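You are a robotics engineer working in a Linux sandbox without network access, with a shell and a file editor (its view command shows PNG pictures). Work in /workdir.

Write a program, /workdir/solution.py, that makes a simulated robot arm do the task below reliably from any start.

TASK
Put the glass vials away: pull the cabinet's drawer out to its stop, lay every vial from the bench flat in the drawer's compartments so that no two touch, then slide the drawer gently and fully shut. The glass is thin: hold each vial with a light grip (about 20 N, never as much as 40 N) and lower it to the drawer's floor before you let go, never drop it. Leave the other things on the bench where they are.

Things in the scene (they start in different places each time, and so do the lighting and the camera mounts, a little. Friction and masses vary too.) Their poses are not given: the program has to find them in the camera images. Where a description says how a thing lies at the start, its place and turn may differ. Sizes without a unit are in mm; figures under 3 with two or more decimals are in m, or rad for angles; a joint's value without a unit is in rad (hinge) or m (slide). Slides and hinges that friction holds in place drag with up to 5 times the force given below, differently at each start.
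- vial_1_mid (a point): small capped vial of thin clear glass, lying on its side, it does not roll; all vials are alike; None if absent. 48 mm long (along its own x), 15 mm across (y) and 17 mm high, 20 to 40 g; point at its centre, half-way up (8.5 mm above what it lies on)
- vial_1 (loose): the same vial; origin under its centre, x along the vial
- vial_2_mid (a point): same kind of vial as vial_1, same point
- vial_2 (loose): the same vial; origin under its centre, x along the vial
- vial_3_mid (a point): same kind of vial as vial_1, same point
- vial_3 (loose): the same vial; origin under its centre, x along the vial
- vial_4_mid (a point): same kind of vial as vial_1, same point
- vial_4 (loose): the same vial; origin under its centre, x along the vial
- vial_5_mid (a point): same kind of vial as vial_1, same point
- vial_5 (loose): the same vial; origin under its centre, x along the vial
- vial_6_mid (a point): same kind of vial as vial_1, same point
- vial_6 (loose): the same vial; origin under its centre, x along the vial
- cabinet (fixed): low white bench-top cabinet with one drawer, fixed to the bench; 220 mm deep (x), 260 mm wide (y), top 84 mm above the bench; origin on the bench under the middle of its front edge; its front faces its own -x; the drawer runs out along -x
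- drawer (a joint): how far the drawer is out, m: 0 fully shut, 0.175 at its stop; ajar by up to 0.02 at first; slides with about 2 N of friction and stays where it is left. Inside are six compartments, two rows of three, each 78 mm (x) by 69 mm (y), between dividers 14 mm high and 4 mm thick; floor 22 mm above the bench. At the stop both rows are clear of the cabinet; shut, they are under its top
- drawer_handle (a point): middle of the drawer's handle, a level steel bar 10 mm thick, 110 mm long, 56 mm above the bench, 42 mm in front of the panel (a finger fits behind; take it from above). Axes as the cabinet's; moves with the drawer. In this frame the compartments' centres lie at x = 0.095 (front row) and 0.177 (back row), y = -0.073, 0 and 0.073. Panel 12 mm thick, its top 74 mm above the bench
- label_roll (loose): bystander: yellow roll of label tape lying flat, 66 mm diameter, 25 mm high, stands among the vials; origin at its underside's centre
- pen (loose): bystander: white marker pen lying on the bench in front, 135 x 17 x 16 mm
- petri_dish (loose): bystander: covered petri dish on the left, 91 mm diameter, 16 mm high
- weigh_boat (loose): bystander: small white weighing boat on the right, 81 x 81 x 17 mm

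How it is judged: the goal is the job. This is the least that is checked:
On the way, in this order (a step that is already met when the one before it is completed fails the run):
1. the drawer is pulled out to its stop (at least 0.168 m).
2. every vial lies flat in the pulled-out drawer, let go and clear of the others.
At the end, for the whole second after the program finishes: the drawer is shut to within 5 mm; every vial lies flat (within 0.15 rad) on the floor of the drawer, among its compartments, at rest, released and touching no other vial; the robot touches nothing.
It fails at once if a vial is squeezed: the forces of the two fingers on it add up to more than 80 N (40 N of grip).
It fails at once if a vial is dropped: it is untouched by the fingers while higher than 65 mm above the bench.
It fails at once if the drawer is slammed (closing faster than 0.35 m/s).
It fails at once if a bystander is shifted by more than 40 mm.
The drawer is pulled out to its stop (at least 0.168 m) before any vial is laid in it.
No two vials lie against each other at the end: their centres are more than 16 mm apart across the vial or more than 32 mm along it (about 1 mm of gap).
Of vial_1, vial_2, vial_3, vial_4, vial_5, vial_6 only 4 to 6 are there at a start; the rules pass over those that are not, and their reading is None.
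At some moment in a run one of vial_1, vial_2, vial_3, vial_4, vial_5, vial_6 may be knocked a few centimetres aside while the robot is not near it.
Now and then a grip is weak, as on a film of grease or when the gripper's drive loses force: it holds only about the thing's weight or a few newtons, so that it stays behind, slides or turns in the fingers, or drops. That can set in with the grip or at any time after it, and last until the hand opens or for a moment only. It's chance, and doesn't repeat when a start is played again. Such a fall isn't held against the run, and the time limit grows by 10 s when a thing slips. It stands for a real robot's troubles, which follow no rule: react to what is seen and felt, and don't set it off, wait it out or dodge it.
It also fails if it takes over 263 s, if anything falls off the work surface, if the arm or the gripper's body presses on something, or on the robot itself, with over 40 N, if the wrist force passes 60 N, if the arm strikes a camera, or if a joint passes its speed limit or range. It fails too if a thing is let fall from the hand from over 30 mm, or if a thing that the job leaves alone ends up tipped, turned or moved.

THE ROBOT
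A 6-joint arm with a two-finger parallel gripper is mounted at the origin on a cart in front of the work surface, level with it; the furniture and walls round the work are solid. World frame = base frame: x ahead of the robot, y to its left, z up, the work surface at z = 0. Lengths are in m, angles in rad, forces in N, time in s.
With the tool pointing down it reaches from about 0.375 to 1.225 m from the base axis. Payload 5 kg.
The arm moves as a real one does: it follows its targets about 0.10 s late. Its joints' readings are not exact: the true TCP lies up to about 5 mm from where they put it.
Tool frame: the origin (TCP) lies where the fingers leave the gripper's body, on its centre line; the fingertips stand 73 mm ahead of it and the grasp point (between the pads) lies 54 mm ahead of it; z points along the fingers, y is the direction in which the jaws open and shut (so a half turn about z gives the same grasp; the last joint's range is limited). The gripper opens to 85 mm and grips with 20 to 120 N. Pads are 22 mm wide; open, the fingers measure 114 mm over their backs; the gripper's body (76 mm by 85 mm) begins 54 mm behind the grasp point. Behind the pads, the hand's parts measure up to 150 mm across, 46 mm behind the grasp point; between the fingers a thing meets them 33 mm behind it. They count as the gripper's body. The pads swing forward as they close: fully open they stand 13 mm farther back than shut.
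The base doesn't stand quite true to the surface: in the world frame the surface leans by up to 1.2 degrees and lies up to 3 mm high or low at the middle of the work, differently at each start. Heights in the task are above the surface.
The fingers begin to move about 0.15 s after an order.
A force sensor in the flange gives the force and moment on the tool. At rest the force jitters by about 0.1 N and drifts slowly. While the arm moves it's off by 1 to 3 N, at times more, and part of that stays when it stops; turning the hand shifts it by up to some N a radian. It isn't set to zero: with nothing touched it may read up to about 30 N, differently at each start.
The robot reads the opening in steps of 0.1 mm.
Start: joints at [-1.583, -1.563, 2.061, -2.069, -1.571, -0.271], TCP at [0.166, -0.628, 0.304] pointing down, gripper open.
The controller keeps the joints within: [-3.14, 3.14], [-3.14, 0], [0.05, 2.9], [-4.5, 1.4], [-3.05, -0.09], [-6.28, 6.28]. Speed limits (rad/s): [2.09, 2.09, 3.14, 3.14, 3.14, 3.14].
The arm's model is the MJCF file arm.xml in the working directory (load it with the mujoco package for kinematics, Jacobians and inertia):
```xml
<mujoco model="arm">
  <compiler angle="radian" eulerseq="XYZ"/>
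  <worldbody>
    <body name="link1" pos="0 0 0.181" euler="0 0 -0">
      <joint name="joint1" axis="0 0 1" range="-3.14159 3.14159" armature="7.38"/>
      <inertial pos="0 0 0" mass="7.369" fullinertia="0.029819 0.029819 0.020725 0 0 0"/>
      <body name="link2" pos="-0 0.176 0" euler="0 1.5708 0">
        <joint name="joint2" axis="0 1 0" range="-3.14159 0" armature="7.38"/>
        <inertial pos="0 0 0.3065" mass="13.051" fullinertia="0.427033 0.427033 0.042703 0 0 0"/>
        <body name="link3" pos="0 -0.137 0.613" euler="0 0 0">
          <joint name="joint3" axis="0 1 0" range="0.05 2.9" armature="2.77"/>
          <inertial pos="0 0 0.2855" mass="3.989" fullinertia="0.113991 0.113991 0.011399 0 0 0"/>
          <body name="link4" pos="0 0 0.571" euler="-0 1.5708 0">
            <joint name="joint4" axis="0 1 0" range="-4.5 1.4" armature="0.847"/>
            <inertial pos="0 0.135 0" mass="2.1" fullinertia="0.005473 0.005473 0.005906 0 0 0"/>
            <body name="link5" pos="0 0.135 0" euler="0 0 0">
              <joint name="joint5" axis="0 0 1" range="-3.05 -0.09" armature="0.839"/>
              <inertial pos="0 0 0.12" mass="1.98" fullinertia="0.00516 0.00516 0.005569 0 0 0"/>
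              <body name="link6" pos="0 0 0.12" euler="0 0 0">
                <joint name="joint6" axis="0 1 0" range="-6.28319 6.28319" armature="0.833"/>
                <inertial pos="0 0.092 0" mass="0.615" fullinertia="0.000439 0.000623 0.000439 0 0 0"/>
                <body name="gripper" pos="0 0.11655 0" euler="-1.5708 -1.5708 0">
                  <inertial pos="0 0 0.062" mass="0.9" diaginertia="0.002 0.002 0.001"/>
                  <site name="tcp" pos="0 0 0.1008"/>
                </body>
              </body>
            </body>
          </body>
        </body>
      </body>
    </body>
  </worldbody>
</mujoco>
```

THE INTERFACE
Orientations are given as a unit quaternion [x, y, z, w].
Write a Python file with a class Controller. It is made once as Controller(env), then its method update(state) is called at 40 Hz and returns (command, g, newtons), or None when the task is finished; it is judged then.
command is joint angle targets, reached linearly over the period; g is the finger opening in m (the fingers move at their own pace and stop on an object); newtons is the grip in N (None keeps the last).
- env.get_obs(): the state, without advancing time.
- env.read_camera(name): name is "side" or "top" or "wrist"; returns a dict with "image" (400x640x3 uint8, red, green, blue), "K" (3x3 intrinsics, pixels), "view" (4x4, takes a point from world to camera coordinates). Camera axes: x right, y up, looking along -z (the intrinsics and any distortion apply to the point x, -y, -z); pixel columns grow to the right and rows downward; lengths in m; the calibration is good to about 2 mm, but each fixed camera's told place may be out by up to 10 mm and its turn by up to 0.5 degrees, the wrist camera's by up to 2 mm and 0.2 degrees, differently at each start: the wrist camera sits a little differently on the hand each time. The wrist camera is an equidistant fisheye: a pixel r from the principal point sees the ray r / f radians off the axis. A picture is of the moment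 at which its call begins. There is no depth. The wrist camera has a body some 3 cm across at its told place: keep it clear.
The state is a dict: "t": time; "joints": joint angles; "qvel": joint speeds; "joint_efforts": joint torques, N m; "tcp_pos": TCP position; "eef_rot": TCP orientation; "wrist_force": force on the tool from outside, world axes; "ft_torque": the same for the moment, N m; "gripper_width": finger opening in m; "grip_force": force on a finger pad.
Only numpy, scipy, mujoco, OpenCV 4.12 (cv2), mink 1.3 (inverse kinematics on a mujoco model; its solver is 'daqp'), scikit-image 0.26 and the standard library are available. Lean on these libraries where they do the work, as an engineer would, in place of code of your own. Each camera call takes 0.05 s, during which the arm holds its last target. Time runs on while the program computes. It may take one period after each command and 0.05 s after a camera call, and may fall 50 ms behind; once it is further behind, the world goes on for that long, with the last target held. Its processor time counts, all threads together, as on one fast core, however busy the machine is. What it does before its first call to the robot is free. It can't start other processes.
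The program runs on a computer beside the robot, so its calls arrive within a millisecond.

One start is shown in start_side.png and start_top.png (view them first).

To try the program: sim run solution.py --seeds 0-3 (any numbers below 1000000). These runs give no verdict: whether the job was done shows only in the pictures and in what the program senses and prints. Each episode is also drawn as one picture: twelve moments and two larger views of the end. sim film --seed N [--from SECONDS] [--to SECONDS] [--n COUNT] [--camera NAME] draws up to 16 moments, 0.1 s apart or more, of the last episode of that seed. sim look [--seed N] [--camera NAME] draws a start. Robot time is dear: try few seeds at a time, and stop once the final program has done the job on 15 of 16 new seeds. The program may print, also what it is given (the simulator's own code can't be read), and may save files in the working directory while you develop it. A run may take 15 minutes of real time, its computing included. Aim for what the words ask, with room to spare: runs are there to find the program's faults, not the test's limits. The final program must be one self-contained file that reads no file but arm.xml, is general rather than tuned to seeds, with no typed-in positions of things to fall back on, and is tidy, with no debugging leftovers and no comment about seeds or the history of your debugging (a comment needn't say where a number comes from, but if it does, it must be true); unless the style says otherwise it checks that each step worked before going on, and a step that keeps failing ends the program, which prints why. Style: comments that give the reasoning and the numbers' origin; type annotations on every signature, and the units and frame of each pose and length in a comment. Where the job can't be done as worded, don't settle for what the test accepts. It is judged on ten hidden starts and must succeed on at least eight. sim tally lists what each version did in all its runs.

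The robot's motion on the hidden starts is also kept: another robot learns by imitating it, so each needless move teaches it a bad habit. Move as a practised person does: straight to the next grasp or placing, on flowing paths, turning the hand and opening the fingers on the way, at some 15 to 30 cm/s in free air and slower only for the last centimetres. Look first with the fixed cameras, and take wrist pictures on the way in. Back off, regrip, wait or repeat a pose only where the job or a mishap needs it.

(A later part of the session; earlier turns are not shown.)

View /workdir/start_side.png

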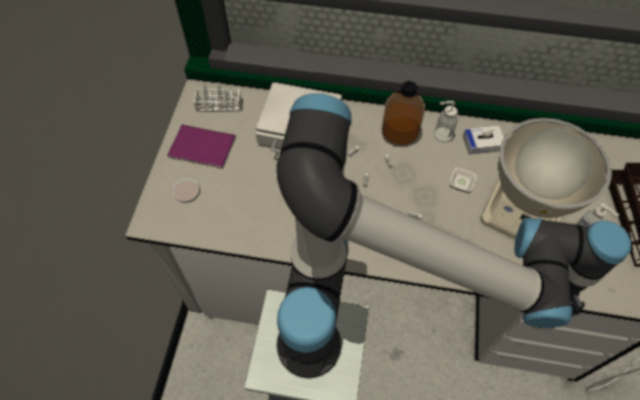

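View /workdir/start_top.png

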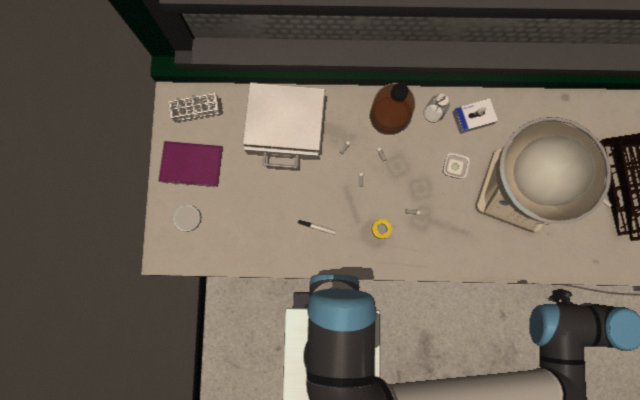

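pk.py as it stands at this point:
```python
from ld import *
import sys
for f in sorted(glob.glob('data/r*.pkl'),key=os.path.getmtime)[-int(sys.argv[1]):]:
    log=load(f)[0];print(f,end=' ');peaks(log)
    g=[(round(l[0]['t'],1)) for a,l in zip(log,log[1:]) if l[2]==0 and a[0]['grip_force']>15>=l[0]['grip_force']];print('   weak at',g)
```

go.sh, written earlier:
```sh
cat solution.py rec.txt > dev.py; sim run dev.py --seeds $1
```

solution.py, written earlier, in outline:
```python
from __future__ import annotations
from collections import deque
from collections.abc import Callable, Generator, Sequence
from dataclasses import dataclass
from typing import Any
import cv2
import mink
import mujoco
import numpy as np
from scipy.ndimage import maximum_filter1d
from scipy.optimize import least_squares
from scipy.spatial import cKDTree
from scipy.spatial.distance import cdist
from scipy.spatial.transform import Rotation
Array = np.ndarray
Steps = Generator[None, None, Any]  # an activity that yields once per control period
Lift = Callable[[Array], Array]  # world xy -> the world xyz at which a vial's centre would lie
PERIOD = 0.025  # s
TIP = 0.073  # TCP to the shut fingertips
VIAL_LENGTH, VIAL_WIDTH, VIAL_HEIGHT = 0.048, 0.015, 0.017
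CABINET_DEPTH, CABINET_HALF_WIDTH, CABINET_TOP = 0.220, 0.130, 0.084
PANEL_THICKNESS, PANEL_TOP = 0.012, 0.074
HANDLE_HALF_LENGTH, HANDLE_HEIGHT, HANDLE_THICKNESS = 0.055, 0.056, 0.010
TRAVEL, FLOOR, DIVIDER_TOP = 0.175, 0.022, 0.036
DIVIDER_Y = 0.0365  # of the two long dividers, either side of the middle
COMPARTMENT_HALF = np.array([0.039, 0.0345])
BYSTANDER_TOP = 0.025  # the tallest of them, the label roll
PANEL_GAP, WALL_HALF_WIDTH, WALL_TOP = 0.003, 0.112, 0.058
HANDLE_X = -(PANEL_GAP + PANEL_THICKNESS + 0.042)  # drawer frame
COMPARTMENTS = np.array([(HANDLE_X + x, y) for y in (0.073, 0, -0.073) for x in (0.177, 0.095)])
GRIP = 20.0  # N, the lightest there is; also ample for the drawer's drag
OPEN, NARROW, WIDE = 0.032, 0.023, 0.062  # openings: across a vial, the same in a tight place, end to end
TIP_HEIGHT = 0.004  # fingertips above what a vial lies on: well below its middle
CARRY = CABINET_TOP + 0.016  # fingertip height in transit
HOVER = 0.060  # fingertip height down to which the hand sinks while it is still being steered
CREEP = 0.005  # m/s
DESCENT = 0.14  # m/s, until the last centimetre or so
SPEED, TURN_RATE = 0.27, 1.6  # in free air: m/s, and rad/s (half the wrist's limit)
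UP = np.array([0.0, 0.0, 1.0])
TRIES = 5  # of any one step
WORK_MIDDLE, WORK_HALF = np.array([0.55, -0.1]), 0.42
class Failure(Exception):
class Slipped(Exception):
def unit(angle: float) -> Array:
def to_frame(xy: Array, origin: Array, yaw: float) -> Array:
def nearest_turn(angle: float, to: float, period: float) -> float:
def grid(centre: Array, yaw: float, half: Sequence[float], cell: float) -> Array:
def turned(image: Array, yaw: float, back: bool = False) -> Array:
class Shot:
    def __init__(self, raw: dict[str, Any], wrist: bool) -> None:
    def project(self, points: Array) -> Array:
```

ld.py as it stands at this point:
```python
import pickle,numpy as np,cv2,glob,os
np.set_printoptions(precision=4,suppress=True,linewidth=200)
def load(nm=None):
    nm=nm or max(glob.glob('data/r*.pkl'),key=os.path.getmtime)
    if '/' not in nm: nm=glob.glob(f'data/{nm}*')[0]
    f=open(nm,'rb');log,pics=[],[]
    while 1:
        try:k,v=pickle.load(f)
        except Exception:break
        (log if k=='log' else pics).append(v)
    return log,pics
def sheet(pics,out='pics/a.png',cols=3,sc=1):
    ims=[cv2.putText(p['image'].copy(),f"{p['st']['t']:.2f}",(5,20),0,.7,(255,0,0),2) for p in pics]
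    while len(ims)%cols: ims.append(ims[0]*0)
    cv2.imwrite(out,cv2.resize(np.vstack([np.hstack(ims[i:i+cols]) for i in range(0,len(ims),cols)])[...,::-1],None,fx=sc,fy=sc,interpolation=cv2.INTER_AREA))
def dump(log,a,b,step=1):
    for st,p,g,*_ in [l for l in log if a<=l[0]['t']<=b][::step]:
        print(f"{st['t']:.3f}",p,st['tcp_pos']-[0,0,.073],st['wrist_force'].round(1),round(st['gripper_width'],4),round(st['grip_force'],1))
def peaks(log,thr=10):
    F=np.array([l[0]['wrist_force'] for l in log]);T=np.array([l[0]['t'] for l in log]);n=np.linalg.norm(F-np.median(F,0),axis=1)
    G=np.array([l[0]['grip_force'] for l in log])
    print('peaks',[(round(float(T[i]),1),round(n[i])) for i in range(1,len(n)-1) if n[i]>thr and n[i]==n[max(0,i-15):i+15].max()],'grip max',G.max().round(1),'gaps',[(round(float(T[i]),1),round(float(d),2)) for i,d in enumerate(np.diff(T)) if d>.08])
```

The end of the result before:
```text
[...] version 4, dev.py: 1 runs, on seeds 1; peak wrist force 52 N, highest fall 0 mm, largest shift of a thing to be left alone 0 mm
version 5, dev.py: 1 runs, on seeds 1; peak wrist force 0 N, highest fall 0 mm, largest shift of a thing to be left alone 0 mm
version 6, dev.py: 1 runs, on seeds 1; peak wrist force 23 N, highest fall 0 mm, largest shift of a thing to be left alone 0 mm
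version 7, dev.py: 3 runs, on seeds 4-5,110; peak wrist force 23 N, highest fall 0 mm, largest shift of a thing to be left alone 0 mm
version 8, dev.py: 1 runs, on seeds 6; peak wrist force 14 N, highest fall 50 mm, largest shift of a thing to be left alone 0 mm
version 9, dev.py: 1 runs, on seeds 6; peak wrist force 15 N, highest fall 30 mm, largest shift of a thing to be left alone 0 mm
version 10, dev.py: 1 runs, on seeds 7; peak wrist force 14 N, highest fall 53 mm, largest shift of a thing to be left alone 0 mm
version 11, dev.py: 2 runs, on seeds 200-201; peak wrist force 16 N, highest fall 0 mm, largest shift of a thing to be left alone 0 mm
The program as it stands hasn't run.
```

```bash
cd /workdir && python lay.py 2>&1 | tail -40; python -c "
import cv2,numpy as np
ims=[cv2.resize(cv2.imread(f'looks/{s}.png')[90:260,210:420],None,fx=3,fy=3,interpolation=cv2.INTER_CUBIC) for s in (129,132,119,128)]
cv2.imwrite('pics/b.png',np.vstack([np.hstack(ims[:2]),np.hstack(ims[2:])]))"
```

View /workdir/pics/b.png

```text
100 [ 0.683   0.1405 -0.125   0.013 ] 5 0.62 0.008 contrast 0.11 clr 0.007 []
101 [0.601  0.2374 0.025  0.002 ] 5 0.44 0.008 contrast 0.09 clr 0.016 []
102 [0.681 0.168 0.    0.008] 6 0.41 0.01 contrast 0.03 clr 0.024 []
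103 [0.6158 0.1855 0.1    0.011 ] 6 0.58 0.009 contrast 0.09 clr 0.005 []
104 [ 0.6642  0.1258 -0.075   0.004 ] 4 0.32 0.006 contrast 0.04 clr 0.034 []
105 [0.6465 0.167  0.05   0.002 ] 4 0.36 0.007 contrast 0.11 clr 0.012 []
106 [0.685 0.183 0.    0.015] 5 0.43 0.012 contrast 0.05 clr 0.013 []
107 [0.5955 0.1875 0.1    0.004 ] 4 0.37 0.006 contrast 0.13 clr 0.02 []
108 [ 0.7097  0.0541 -0.05    0.001 ] 6 0.36 0.01 contrast 0.06 clr 0.018 []
109 [ 0.6252  0.1664 -0.05    0.007 ] 5 0.36 0.008 contrast 0.07 clr 0.003 []
110 [0.643 0.076 0.    0.002] 5 0.39 0.009 contrast 0.04 clr 0.018 [([-0.084, -0.092], 0.018, False)]
111 [0.6119 0.1339 0.1    0.013 ] 6 0.56 0.01 contrast 0.04 clr 0.001 []
112 [ 0.6592  0.1468 -0.1     0.    ] 5 0.38 0.008 contrast 0.07 clr 0.011 []
113 [0.6867 0.0894 0.025  0.004 ] 4 0.36 0.006 contrast 0.08 clr 0.015 []
114 [0.7022 0.0486 0.075  0.008 ] 5 0.4 0.008 contrast 0.14 clr 0.022 []
115 [0.6613 0.2086 0.125  0.    ] 6 0.42 0.009 contrast 0.12 clr 0.014 []
116 [0.6767 0.1339 0.125  0.007 ] 4 0.45 0.011 contrast 0.11 clr 0.048 []
117 [ 0.6438  0.2186 -0.05    0.005 ] 5 0.52 0.014 contrast 0.05 clr 0.05 []
118 [ 0.6661  0.2255 -0.1     0.007 ] 6 0.5 0.009 contrast 0.11 clr 0.009 []
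119 [ 0.6855  0.1162 -0.075   0.009 ] 6 0.42 0.01 contrast 0.06 clr 0.013 [([-0.073, -0.116], 0.013, False)]
120 [0.5967 0.0614 0.05   0.006 ] 4 0.37 0.007 contrast 0.11 clr 0.005 []
121 [0.6504 0.2694 0.05   0.009 ] 4 0.33 0.006 contrast 0.03 clr 0.02 []
122 [ 0.6755  0.192  -0.05    0.013 ] 4 0.38 0.007 contrast 0.07 clr 0.022 []
123 [ 0.693   0.1233 -0.1     0.    ] 5 0.34 0.008 contrast 0.04 clr 0.006 []
124 [0.6305 0.189  0.1    0.006 ] 6 0.5 0.014 contrast 0.06 clr 0.009 []
125 [ 0.6358  0.0838 -0.1     0.001 ] 6 0.36 0.012 contrast 0.14 clr 0.016 []
126 [0.6622 0.186  0.15   0.001 ] 4 0.32 0.006 contrast 0.1 clr 0.031 []
127 [0.7005 0.0573 0.125  0.003 ] 5 0.31 0.008 contrast 0.04 clr 0.01 []
128 [0.657 0.077 0.    0.   ] 5 0.36 0.009 contrast 0.04 clr 0.004 [([-0.148, -0.156], 0.05, False)]
129 [0.5743 0.0587 0.1    0.011 ] 3 0.44 0.005 contrast 0.07 clr 0.026 [([-0.162, -0.11], 0.05, False)]
130 [0.666 0.171 0.    0.009] 4 0.34 0.007 contrast 0.07 clr 0.027 []
131 [ 0.7064  0.2265 -0.1     0.    ] 5 0.59 0.015 contrast 0.13 clr 0.019 []
132 [0.6239 0.143  0.075  0.013 ] 6 0.6 0.019 contrast 0.1 clr -0.002 [([0.094, -0.182], 0.006, True)]
133 [0.6551 0.1965 0.05   0.007 ] 5 0.61 0.015 contrast 0.12 clr 0.006 []
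134 [0.68   0.1166 0.1    0.003 ] 6 0.54 0.01 contrast 0.1 clr 0.01 []
135 [0.6463 0.1754 0.125  0.    ] 4 0.47 0.013 contrast 0.05 clr 0.019 []
136 [ 0.6059  0.1597 -0.025   0.013 ] 6 0.77 0.019 contrast 0.1 clr 0.006 []
137 [0.6512 0.0942 0.05   0.005 ] 4 0.64 0.012 contrast 0.16 clr 0.011 []
138 [0.629  0.0886 0.125  0.014 ] 5 0.63 0.017 contrast 0.03 clr 0.009 []
139 [ 0.656   0.2063 -0.125   0.015 ] 4 0.78 0.014 contrast 0.07 clr 0.026 []
```

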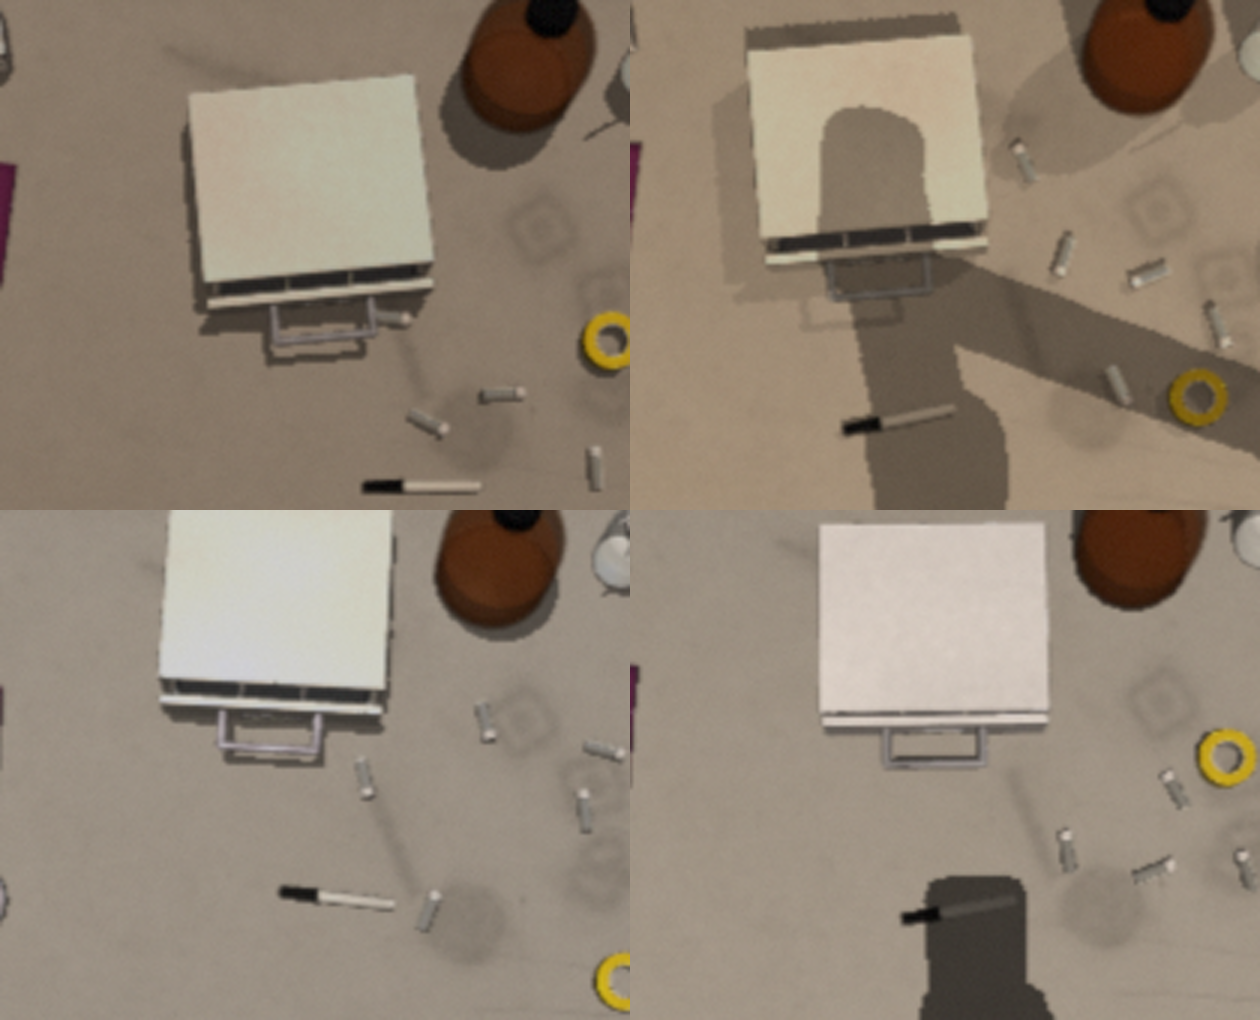

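```bash
cd /workdir && sh go.sh 132,119 2>&1 | grep -v sight; python pk.py 2
```

```text
seed 132: stopped at 18.23 s: the force at the wrist passed 60 N (18.23 s)
  peaks (forces smoothed over 0.04 s; joint_speed as a share of its limit): {'wrist_N': 60.18, 'joint_speed': 0.55}
  printed:
    data/r26736_950.pkl
      6.2-8.0 feel empty True h=8.2 legs [47.3 72. ] plane [0. 0. 0.]  
      8.3 grip 0.0142 26.2
      9.6-13.6 feel held True h=-4.2 legs [32.1 81.1] plane [0.0067 0.0109 0.0027]  
      15.8-16.4 feel empty False h=44.4 legs [41.6] plane [0.0071 0.0062 0.0126]  
      16.8 grip 0.0090 26.1
      16.8-18.2 feel drawer True h=40.9 legs [155.1 170.1] plane [0.0071 0.0062 0.0126] out -0.1653 [ 0.5917  0.1129  0.0071  0.1268 -0.0407 -0.0015  0.0129]
    The drawer did not get to the end of its travel; gripping the handle anew.
seed 119: ran (72.23 s)
  peaks (forces smoothed over 0.04 s; joint_speed as a share of its limit): {'wrist_N': 12.01, 'joint_speed': 0.55}
  printed:
    data/r26736_951.pkl
      3.8-7.5 feel empty True h=-2.4 legs [48.1 72. ] plane [0. 0. 0.]  
      8.0 grip 0.0143 25.2
      9.2-11.2 feel held True h=2.8 legs [48.2 53.6 81. ] plane [-0.0016 -0.0007 -0.0012]  
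      12.9-13.6 feel empty False h=43.9 legs [43.4] plane [-0.0025  0.0087  0.0095]  
      14.0 grip 0.0091 25.9
      14.0-16.3 feel drawer True h=40.9 legs [154.4 169.4] plane [-0.0025  0.0087  0.0095] out -0.1720 [ 0.6817  0.0771 -0.0015 -0.0753 -0.0059  0.0081  0.0136]
      18.2-19.4 feel empty False h=4.2 legs [54. 56.] plane [-0.0024  0.0056  0.0111]  
      19.7 grip 0.0143 23.6
      21.6-24.1 feel held True h=25.0 legs [23.3 29.3 58.9] plane [-0.0024  0.0056  0.0111]  
      26.2-27.4 feel empty False h=4.2 legs [54. 56.] plane [-0.0022  0.0055  0.0072]  
      27.7 grip 0.0143 23.9
      29.8-31.5 feel held True h=25.9 legs [26.5 31.9 58.9] plane [-0.0022  0.0055  0.0072]  
      33.8-35.0 feel empty False h=4.2 legs [54. 56.] plane [-0.0021  0.0054  0.0069]  
      35.3 grip 0.0143 23.5
      37.0-38.7 feel held True h=26.1 legs [26.1 31.6 58.9] plane [-0.0021  0.0054  0.0069]  
      41.0-42.1 feel empty False h=4.3 legs [54. 56.] plane [-0.0021  0.0053  0.0069]  
      42.5 grip 0.0143 23.9
    The vial slipped out of the fingers; going back for it.
      43.9-45.0 feel empty False h=4.3 legs [54. 56.] plane [-0.0021  0.0053  0.0069]  
      45.3 grip 0.0143 24.0
      47.7-49.3 feel held True h=26.1 legs [26.2 31.6 58.9] plane [-0.0021  0.0053  0.0069]  
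      51.9-53.0 feel empty False h=4.3 legs [54. 56.] plane [-0.0021  0.0053  0.0069]  
      53.4 grip 0.0143 23.5
      55.3-56.8 feel held True h=26.0 legs [27.3 32.5 58.9] plane [-0.0021  0.0053  0.0069]  
      59.2-60.4 feel empty False h=4.2 legs [54. 56.] plane [-0.0021  0.0054  0.0069]  
      60.8 grip 0.0143 23.8
      63.0-64.5 feel held True h=26.0 legs [27.2 32.5 58.9] plane [-0.0021  0.0054  0.0069]  
      66.3-67.1 feel empty False h=44.7 legs [60.] plane [-0.0021  0.0053  0.0068]  
      67.5 grip 0.0091 27.3
      67.5-69.8 feel drawer True h=39.7 legs [170.1 181.1] plane [-0.0021  0.0053  0.0068] out 0.0004 [ 0.6844  0.0739 -0.0015 -0.0753 -0.0059  0.0081  0.1731]
    Done: 6 vials are in the drawer, and it is shut.
seed 119 drawn, picture: /workdir/pics/film_24_119.png
seed 132 drawn, picture: /workdir/pics/film_24_132.png
2 run
data/r26736_950.pkl peaks [(8.0, 10), (13.6, 12), (16.6, 16), (18.2, 71)] grip max 26.9 gaps []
   weak at []
data/r26736_951.pkl peaks [(7.5, 16), (13.9, 10), (15.0, 13), (16.3, 19), (69.8, 17)] grip max 28.3 gaps []
   weak at [42.6]
```

```bash
cd /workdir && cat ld.py; cat > t132.py <<'EOF'
from ld import *
import solution as S
import pickle
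f=open('data/r26736_950.pkl','rb');R=[]
try:
    while 1: R.append(pickle.load(f))
except EOFError: pass
pics=[];last=None
for k,v in R:
    if k=='pic': pics.append([v,None]); print('pic',v['name'],round(v['st']['t'],2),v['st']['tcp_pos'].round(3))
    else:
        if v[4] is not None and (last is None or np.abs(v[4]-last).max()>1e-5): print(round(v[0]['t'],2),v[4].round(4)); last=v[4]
        if pics and (pics[-1][1] is None or v[0]['t']<pics[-1][0]['st']['t']+.2): pics[-1][1]=v[4]
ims=[]
for v,p in pics[-3:]:
    s=S.Shot(v,True);im=v['image'].copy()
    im=cv2.resize(im,None,fx=1.5,fy=1.5)
    for u in s.project(S.cabinet_to_world(p,S.edges_at(p[6]))): cv2.circle(im,tuple((u*1.5).round().astype(int).tolist()),1,(255,0,0),-1)
    ims.append(im)
ims.append(ims[-1]*0)
cv2.imwrite('pics/a.png',np.vstack([np.hstack(ims[:2]),np.hstack(ims[2:])])[...,::-1])
EOF
python t132.py
```

View /workdir/pics/a.png

```text
import pickle,numpy as np,cv2,glob,os
np.set_printoptions(precision=4,suppress=True,linewidth=200)
def load(nm=None):
    nm=nm or max(glob.glob('data/r*.pkl'),key=os.path.getmtime)
    if '/' not in nm: nm=glob.glob(f'data/{nm}*')[0]
    f=open(nm,'rb');log,pics=[],[]
    while 1:
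        try:k,v=pickle.load(f)
        except Exception:break
        (log if k=='log' else pics).append(v)
    return log,pics
def sheet(pics,out='pics/a.png',cols=3,sc=1):
    ims=[cv2.putText(p['image'].copy(),f"{p['st']['t']:.2f}",(5,20),0,.7,(255,0,0),2) for p in pics]
    while len(ims)%cols: ims.append(ims[0]*0)
    cv2.imwrite(out,cv2.resize(np.vstack([np.hstack(ims[i:i+cols]) for i in range(0,len(ims),cols)])[...,::-1],None,fx=sc,fy=sc,interpolation=cv2.INTER_AREA))
def dump(log,a,b,step=1):
    for st,p,g,*_ in [l for l in log if a<=l[0]['t']<=b][::step]:
        print(f"{st['t']:.3f}",p,st['tcp_pos']-[0,0,.073],st['wrist_force'].round(1),round(st['gripper_width'],4),round(st['grip_force'],1))
def peaks(log,thr=10):
    F=np.array([l[0]['wrist_force'] for l in log]);T=np.array([l[0]['t'] for l in log]);n=np.linalg.norm(F-np.median(F,0),axis=1)
    G=np.array([l[0]['grip_force'] for l in log])
    print('peaks',[(round(float(T[i]),1),round(n[i])) for i in range(1,len(n)-1) if n[i]>thr and n[i]==n[max(0,i-15):i+15].max()],'grip max',G.max().round(1),'gaps',[(round(float(T[i]),1),round(float(d),2)) for i,d in enumerate(np.diff(T)) if d>.08])
pic top 0.03 [ 0.166 -0.628  0.304]
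0.03 [0.6093 0.1093 0.     0.125  0.     0.     0.014 ]
pic wrist 3.12 [ 0.557 -0.224  0.21 ]
3.12 [0.6049 0.1173 0.     0.125  0.     0.     0.014 ]
pic wrist 3.58 [ 0.636 -0.131  0.19 ]
pic wrist 4.03 [ 0.702 -0.061  0.167]
pic wrist 5.6 [ 0.697 -0.066  0.133]
pic wrist 6.17 [ 0.688 -0.065  0.133]
pic wrist 14.93 [ 0.656 -0.041  0.181]
14.93 [ 0.594   0.1061  0.0085  0.1231  0.0013 -0.0293  0.01  ]
15.0 [ 0.5941  0.101   0.0123  0.1257  0.0011 -0.0498  0.0098]
pic wrist 15.28 [0.595 0.029 0.181]
15.28 [ 0.5929  0.105   0.0112  0.1262  0.0011 -0.0495  0.009 ]
15.35 [ 0.5936  0.1109  0.0039  0.1241 -0.0137 -0.0157  0.0112]
pic wrist 15.62 [0.536 0.083 0.179]
15.62 [ 0.5946  0.1119  0.0042  0.1224 -0.0132 -0.0152  0.0121]
15.7 [ 0.5917  0.1129  0.0071  0.1268 -0.0407 -0.0015  0.0116]
16.82 [ 0.5917  0.1129  0.0071  0.1268 -0.0407 -0.0015  0.0129]
18.2 [ 0.5917  0.1129  0.0071  0.1268 -0.0407 -0.0015  0.1653]
```

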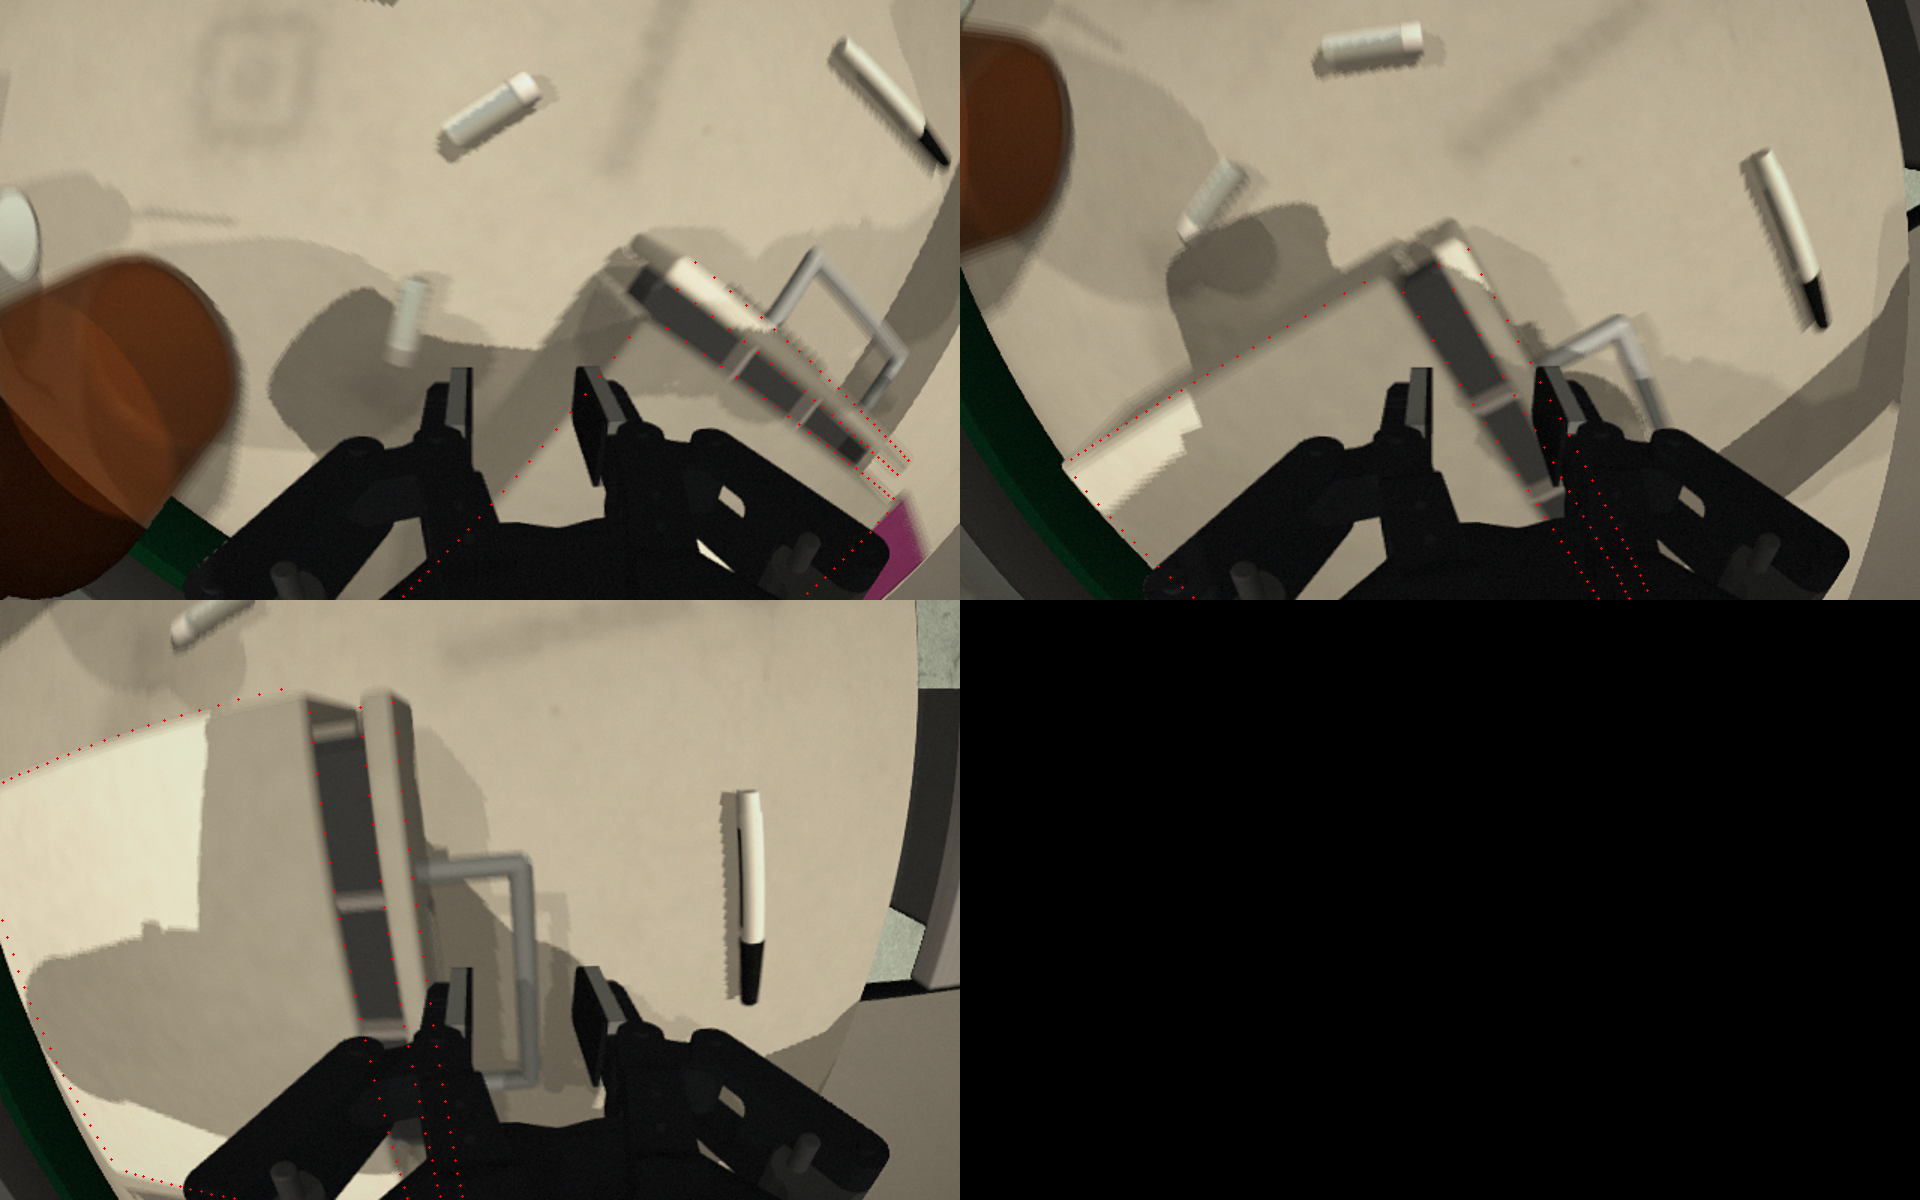

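```bash
cd /workdir && python -c "
from ld import *
log,pics=load('r26736_950');dump(log,16.2,17.0,2);dump(log,17.7,18.3)
for l in log:
    if 14<l[0]['t']<16.2: print(round(l[0]['t'],3),l[1],l[0]['qvel'].round(2))
" | head -120; ls -t data/r*.pkl | head -20
```

```text
16.200 [ 0.5216  0.104   0.0641 -1.4439] [0.5218 0.104  0.0775] [ 6.5 -1.   0.2] 0.034 0.0
16.250 [ 0.5216  0.104   0.0586 -1.4439] [0.5217 0.104  0.0717] [ 6.5 -1.3 -0.7] 0.034 0.0
16.300 [ 0.5216  0.104   0.0542 -1.4439] [0.5217 0.104  0.0658] [ 7.6 -0.8 -0.5] 0.034 0.0
16.350 [ 0.5216  0.104   0.0513 -1.4439] [0.5216 0.104  0.0603] [ 7.  -0.8 -0.3] 0.034 0.0
16.400 [ 0.5216  0.104   0.0499 -1.4439] [0.5215 0.104  0.0557] [ 6.  -1.  -0.3] 0.034 0.0
16.450 [ 0.5216  0.104   0.0495 -1.4439] [0.5215 0.104  0.0525] [ 6.7 -0.6 -0.4] 0.034 0.0
16.500 [ 0.5216  0.104   0.0495 -1.4439] [0.5214 0.104  0.0506] [ 6.7 -0.8 -0.6] 0.034 0.0
16.550 [ 0.5216  0.104   0.0495 -1.4439] [0.5215 0.104  0.0498] [ 7.  -1.  -0.7] 0.034 0.0
16.600 [ 0.5216  0.104   0.0495 -1.4439] [0.5215 0.104  0.0495] [ 6.7 -0.8  0. ] 0.0316 0.0
16.650 [ 0.5216  0.104   0.0495 -1.4439] [0.5216 0.104  0.0495] [22.1  1.9  2.5] 0.0244 8.6
16.700 [ 0.5216  0.104   0.0495 -1.4439] [0.5222 0.104  0.0498] [18.2  4.3 -4.9] 0.0171 6.3
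16.750 [ 0.5216  0.104   0.0495 -1.4439] [0.5224 0.1041 0.0499] [17.2  4.5 -5. ] 0.0096 6.5
16.800 [ 0.5216  0.104   0.0495 -1.4439] [0.5222 0.1041 0.0499] [10.2  3.5  3.2] 0.009 26.2
16.850 [ 0.5216  0.104   0.0495 -1.4439] [0.5222 0.1041 0.0499] [11.2  3.   1.8] 0.009 26.1
16.900 [ 0.5211  0.1039  0.0495 -1.4439] [0.5222 0.1041 0.0499] [11.3  3.4  1.9] 0.009 26.0
16.950 [ 0.5192  0.1037  0.0495 -1.4439] [0.5221 0.104  0.05  ] [15.4  3.6 -2.3] 0.009 25.7
17.000 [ 0.5155  0.1032  0.0494 -1.4439] [0.5216 0.1039 0.05  ] [17.6  3.4 -5.4] 0.009 25.3
17.700 [ 0.4136  0.0913  0.0484 -1.4439] [0.4314 0.0935 0.0492] [16.6 12.3 -0.4] 0.009 25.9
17.725 [ 0.4099  0.0909  0.0484 -1.4439] [0.4276 0.0931 0.0491] [17.  12.6 -0.8] 0.009 25.9
17.750 [ 0.4062  0.0905  0.0483 -1.4439] [0.4239 0.0927 0.0491] [16.8 13.2 -0.8] 0.009 25.9
17.775 [ 0.4024  0.0901  0.0483 -1.4439] [0.4202 0.0923 0.0491] [16.9 12.7 -1. ] 0.009 25.9
17.800 [ 0.3987  0.0897  0.0483 -1.4439] [0.4164 0.0919 0.049 ] [17.1 12.6 -1.1] 0.009 25.9
17.825 [ 0.395   0.0893  0.0483 -1.4439] [0.4127 0.0914 0.049 ] [17.4 12.7 -0.7] 0.009 25.9
17.850 [ 0.3912  0.0888  0.0482 -1.4439] [0.409 0.091 0.049] [16.8 12.1 -0.2] 0.009 25.9
17.875 [ 0.3875  0.0884  0.0482 -1.4439] [0.4052 0.0906 0.049 ] [17.6 12.4  0.3] 0.009 25.9
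17.900 [ 0.3839  0.088   0.0482 -1.4439] [0.4015 0.0902 0.0489] [17.7 13.   0.8] 0.009 25.9
17.925 [ 0.3805  0.0877  0.0482 -1.4439] [0.3978 0.0898 0.0489] [17.  13.1  0.5] 0.009 26.0
17.950 [ 0.3774  0.0873  0.0481 -1.4439] [0.3941 0.0894 0.0489] [17.3 12.4  0.8] 0.009 26.0
17.975 [ 0.3748  0.087   0.0481 -1.4439] [0.3904 0.0889 0.0489] [16.6 12.2  0.3] 0.009 26.0
18.000 [ 0.3725  0.0868  0.0481 -1.4439] [0.3868 0.0885 0.0488] [16.4 11.9  1.1] 0.009 26.0
18.025 [ 0.3707  0.0866  0.0481 -1.4439] [0.3835 0.0882 0.0488] [16.3 11.6  1.3] 0.009 26.1
18.050 [ 0.3694  0.0865  0.0481 -1.4439] [0.3804 0.0878 0.0488] [15.8 11.3  2.5] 0.009 26.1
18.075 [ 0.3685  0.0864  0.0481 -1.4439] [0.3776 0.0875 0.0487] [15.5 10.2  2.1] 0.009 26.2
18.100 [ 0.368   0.0864  0.0482 -1.4439] [0.3752 0.0873 0.0487] [15.7  9.7  3.4] 0.009 26.2
18.125 [ 0.3677  0.0864  0.0482 -1.4439] [0.3732 0.0871 0.0487] [15.3  8.9  2.4] 0.009 26.2
18.150 [ 0.3675  0.0864  0.0482 -1.4439] [0.3717 0.0869 0.0487] [15.2  8.5  2.1] 0.009 26.1
18.175 [ 0.3721  0.087   0.0482 -1.4439] [0.3708 0.0868 0.0489] [ 48.9  13.5 -26. ] 0.0088 24.7
18.200 [ 0.3712  0.0869  0.0482 -1.4439] [0.3705 0.0867 0.0492] [ 60.   13.5 -45.5] 0.0088 26.9
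18.225 [ 0.3712  0.0869  0.0482 -1.4439] [0.3707 0.0869 0.0493] [ 57.7   9.9 -48.8] 0.0088 26.2
14.025 [ 0.6884 -0.0806  0.0206 -2.7148] [-0.   -0.11 -0.03  0.14  0.   -0.  ]
14.05 [ 0.6884 -0.0806  0.0248 -2.7148] [ 0.   -0.14 -0.04  0.18 -0.   -0.  ]
14.075 [ 0.6884 -0.0806  0.0294 -2.7148] [-0.   -0.17 -0.04  0.22 -0.   -0.  ]
14.1 [ 0.6884 -0.0806  0.0343 -2.7148] [ 0.   -0.2  -0.06  0.26  0.   -0.  ]
14.125 [ 0.6884 -0.0806  0.0393 -2.7148] [-0.   -0.23 -0.07  0.29  0.    0.  ]
14.15 [ 0.6884 -0.0806  0.0443 -2.7148] [-0.   -0.25 -0.08  0.32  0.   -0.  ]
14.175 [ 0.6884 -0.0806  0.0493 -2.7148] [ 0.   -0.27 -0.08  0.35  0.    0.  ]
14.2 [ 0.6884 -0.0806  0.0543 -2.7148] [ 0.   -0.28 -0.09  0.37 -0.    0.  ]
14.225 [ 0.6884 -0.0806  0.0593 -2.7148] [ 0.   -0.29 -0.1   0.38 -0.    0.  ]
14.25 [ 0.6884 -0.0806  0.0643 -2.7148] [ 0.   -0.29 -0.1   0.38  0.    0.  ]
14.275 [ 0.6884 -0.0806  0.0693 -2.7148] [ 0.   -0.29 -0.11  0.39 -0.   -0.  ]
14.3 [ 0.6884 -0.0806  0.0743 -2.7148] [ 0.   -0.29 -0.11  0.39 -0.   -0.  ]
14.325 [ 0.6884 -0.0806  0.0792 -2.7148] [-0.   -0.29 -0.11  0.39 -0.    0.  ]
14.35 [ 0.6884 -0.0806  0.084  -2.7148] [-0.   -0.28 -0.11  0.4  -0.    0.  ]
14.375 [ 0.6884 -0.0806  0.0886 -2.7148] [ 0.   -0.28 -0.12  0.4  -0.    0.  ]
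14.4 [ 0.6884 -0.0806  0.0928 -2.7147] [ 0.   -0.28 -0.12  0.39 -0.    0.  ]
14.425 [ 0.6883 -0.0805  0.0965 -2.7142] [ 0.   -0.27 -0.12  0.38 -0.   -0.  ]
14.45 [ 0.6882 -0.0803  0.0997 -2.7129] [ 0.   -0.25 -0.12  0.37 -0.   -0.  ]
14.475 [ 0.6878 -0.0799  0.1024 -2.7103] [ 0.   -0.24 -0.11  0.34  0.   -0.01]
14.5 [ 0.6873 -0.0793  0.1045 -2.7061] [ 0.   -0.22 -0.1   0.32  0.   -0.02]
14.525 [ 0.6866 -0.0784  0.1061 -2.6999] [ 0.   -0.2  -0.09  0.28 -0.   -0.04]
14.55 [ 0.6855 -0.0772  0.1071 -2.6916] [ 0.01 -0.18 -0.07  0.24 -0.   -0.07]
14.575 [ 0.6842 -0.0756  0.1078 -2.6808] [ 0.02 -0.16 -0.04  0.2   0.   -0.11]
14.6 [ 0.6826 -0.0736  0.1081 -2.6674] [ 0.03 -0.15 -0.01  0.15  0.   -0.17]
14.625 [ 0.6806 -0.0712  0.1082 -2.6513] [ 0.04 -0.14  0.02  0.11 -0.   -0.23]
14.65 [ 0.6783 -0.0684  0.1082 -2.6324] [ 0.05 -0.13  0.06  0.07 -0.   -0.3 ]
14.675 [ 0.6756 -0.0651  0.1082 -2.6108] [ 0.06 -0.13  0.09  0.04 -0.   -0.38]
14.7 [ 0.6726 -0.0615  0.1081 -2.5867] [ 0.08 -0.13  0.13  0.01 -0.   -0.46]
14.725 [ 0.6694 -0.0576  0.1081 -2.56  ] [ 0.09 -0.14  0.16 -0.01  0.   -0.55]
14.75 [ 0.6658 -0.0533  0.1081 -2.5312] [ 0.11 -0.16  0.19 -0.02 -0.   -0.64]
14.775 [ 0.662  -0.0487  0.1081 -2.5004] [ 0.13 -0.17  0.22 -0.04  0.   -0.72]
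14.8 [ 0.6581 -0.0439  0.108  -2.4681] [ 0.14 -0.19  0.24 -0.05  0.   -0.81]
14.825 [ 0.6539 -0.0389  0.108  -2.4344] [ 0.16 -0.21  0.26 -0.05  0.   -0.88]
14.85 [ 0.6497 -0.0338  0.108  -2.4   ] [ 0.17 -0.22  0.28 -0.06  0.   -0.95]
14.875 [ 0.6454 -0.0286  0.1079 -2.3651] [ 0.19 -0.24  0.3  -0.06 -0.   -1.01]
14.9 [ 0.6411 -0.0234  0.1079 -2.3301] [ 0.2  -0.25  0.31 -0.06  0.   -1.06]
14.925 [ 0.6282 -0.0078  0.1078 -2.2252] [ 0.21 -0.26  0.32 -0.06  0.   -1.12]
15.0 [ 0.6239 -0.0026  0.1078 -2.1902] [ 0.17 -0.2   0.26 -0.04  0.   -0.85]
15.025 [ 0.6196  0.0027  0.1077 -2.1552] [ 0.21 -0.24  0.28 -0.05 -0.   -1.01]
15.05 [ 0.6153  0.0078  0.1077 -2.1202] [ 0.24 -0.27  0.31 -0.06  0.   -1.16]
15.075 [ 0.611   0.013   0.1077 -2.0852] [ 0.25 -0.28  0.33 -0.05  0.   -1.19]
15.1 [ 0.6066  0.018   0.1076 -2.0503] [ 0.26 -0.28  0.32 -0.05 -0.   -1.17]
15.125 [ 0.6021  0.0228  0.1076 -2.0153] [ 0.26 -0.27  0.32 -0.04  0.   -1.16]
15.15 [ 0.5976  0.0274  0.1076 -1.9803] [ 0.26 -0.27  0.31 -0.04  0.   -1.15]
15.175 [ 0.593   0.0318  0.1075 -1.9453] [ 0.25 -0.27  0.31 -0.04 -0.   -1.15]
15.2 [ 0.5882  0.036   0.1075 -1.9102] [ 0.25 -0.27  0.31 -0.04  0.   -1.15]
15.225 [ 0.5834  0.04    0.1075 -1.8752] [ 0.24 -0.28  0.31 -0.03 -0.   -1.16]
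15.25 [ 0.5785  0.0438  0.1074 -1.8402] [ 0.23 -0.28  0.31 -0.03  0.   -1.17]
15.275 [ 0.5638  0.0549  0.1073 -1.7354] [ 0.22 -0.29  0.32 -0.03 -0.   -1.21]
15.35 [ 0.5591  0.0585  0.1073 -1.7014] [ 0.15 -0.22  0.25 -0.01 -0.   -0.89]
15.375 [ 0.5545  0.0622  0.1073 -1.6686] [ 0.17 -0.27  0.27 -0.02 -0.   -1.06]
15.4 [ 0.5503  0.0658  0.1072 -1.6373] [ 0.19 -0.3   0.31 -0.02 -0.   -1.21]
15.425 [ 0.5463  0.0695  0.1072 -1.6078] [ 0.2  -0.3   0.32 -0.01  0.   -1.21]
15.45 [ 0.5426  0.0732  0.1071 -1.5806] [ 0.2  -0.29  0.31 -0.01 -0.   -1.17]
15.475 [ 0.5393  0.0771  0.1069 -1.5558] [ 0.21 -0.28  0.29 -0.    0.   -1.1 ]
15.5 [ 0.5364  0.0809  0.1067 -1.5336] [ 0.21 -0.26  0.27 -0.    0.   -1.02]
15.525 [ 0.5337  0.0847  0.1063 -1.5141] [ 0.22 -0.24  0.24 -0.01  0.   -0.93]
15.55 [ 0.5314  0.0883  0.1058 -1.4974] [ 0.23 -0.21  0.22 -0.01  0.   -0.84]
15.575 [ 0.5295  0.0916  0.1052 -1.4834] [ 0.24 -0.18  0.2  -0.02 -0.   -0.73]
15.6 [ 0.5278  0.0946  0.1045 -1.4721] [ 0.24 -0.15  0.17 -0.03  0.   -0.63]
15.625 [ 0.5248  0.1004  0.102  -1.4521] [ 0.25 -0.12  0.15 -0.04 -0.   -0.53]
15.7 [ 0.5243  0.1014  0.1011 -1.4492] [ 0.16 -0.04  0.09 -0.04 -0.   -0.24]
15.725 [ 0.524   0.1019  0.1002 -1.4475] [ 0.15 -0.02  0.08 -0.07 -0.   -0.19]
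15.75 [ 0.5239  0.1022  0.0993 -1.4468] [ 0.14  0.    0.07 -0.08  0.   -0.15]
15.775 [ 0.5239  0.1022  0.0984 -1.4466] [ 0.11  0.02  0.07 -0.09  0.   -0.11]
15.8 [ 0.5237  0.1024  0.0975 -1.4465] [ 0.08  0.03  0.06 -0.09  0.   -0.07]
15.825 [ 0.5235  0.1025  0.0966 -1.4462] [ 0.05  0.04  0.05 -0.09  0.   -0.05]
15.85 [ 0.5231  0.1028  0.0957 -1.4458] [ 0.03  0.05  0.04 -0.09  0.   -0.03]
15.875 [ 0.5228  0.1031  0.0948 -1.4453] [ 0.02  0.05  0.04 -0.09  0.   -0.02]
15.9 [ 0.5224  0.1034  0.0936 -1.4449] [ 0.02  0.05  0.04 -0.09 -0.   -0.01]
15.925 [ 0.5221  0.1036  0.0923 -1.4445] [ 0.02  0.05  0.04 -0.09 -0.   -0.01]
15.95 [ 0.5218  0.1038  0.0907 -1.4442] [ 0.02  0.05  0.05 -0.1  -0.   -0.  ]
15.975 [ 0.5217  0.1039  0.0889 -1.444 ] [ 0.02  0.06  0.05 -0.11 -0.   -0.  ]
16.0 [ 0.5216  0.104   0.0868 -1.444 ] [ 0.02  0.07  0.06 -0.13 -0.   -0.  ]
16.025 [ 0.5216  0.104   0.0844 -1.4439] [ 0.01  0.08  0.06 -0.15 -0.   -0.  ]
16.05 [ 0.5216  0.104   0.0818 -1.4439] [ 0.01  0.1   0.07 -0.17  0.    0.  ]
16.075 [ 0.5216  0.104   0.079  -1.4439] [ 0.01  0.12  0.07 -0.19 -0.   -0.  ]
16.1 [ 0.5216  0.104   0.0761 -1.4439] [ 0.01  0.14  0.07 -0.22 -0.   -0.  ]
16.125 [ 0.5216  0.104   0.0731 -1.4439] [ 0.    0.16  0.08 -0.24 -0.    0.  ]
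16.15 [ 0.5216  0.104   0.0701 -1.4439] [ 0.    0.18  0.08 -0.26 -0.    0.  ]
16.175 [ 0.5216  0.104   0.0671 -1.4439] [ 0.    0.19  0.09 -0.28  0.   -0.  ]
data/r26736_951.pkl
data/r26736_950.pkl
data/r26501_837.pkl
data/r26501_838.pkl
data/r26042_686.pkl
data/r25841_656.pkl
data/r25186_450.pkl
data/r24915_326.pkl
data/r24915_325.pkl
data/r24737_297.pkl
data/r24417_168.pkl
data/r24376_129.pkl
data/r23288_394.pkl
```

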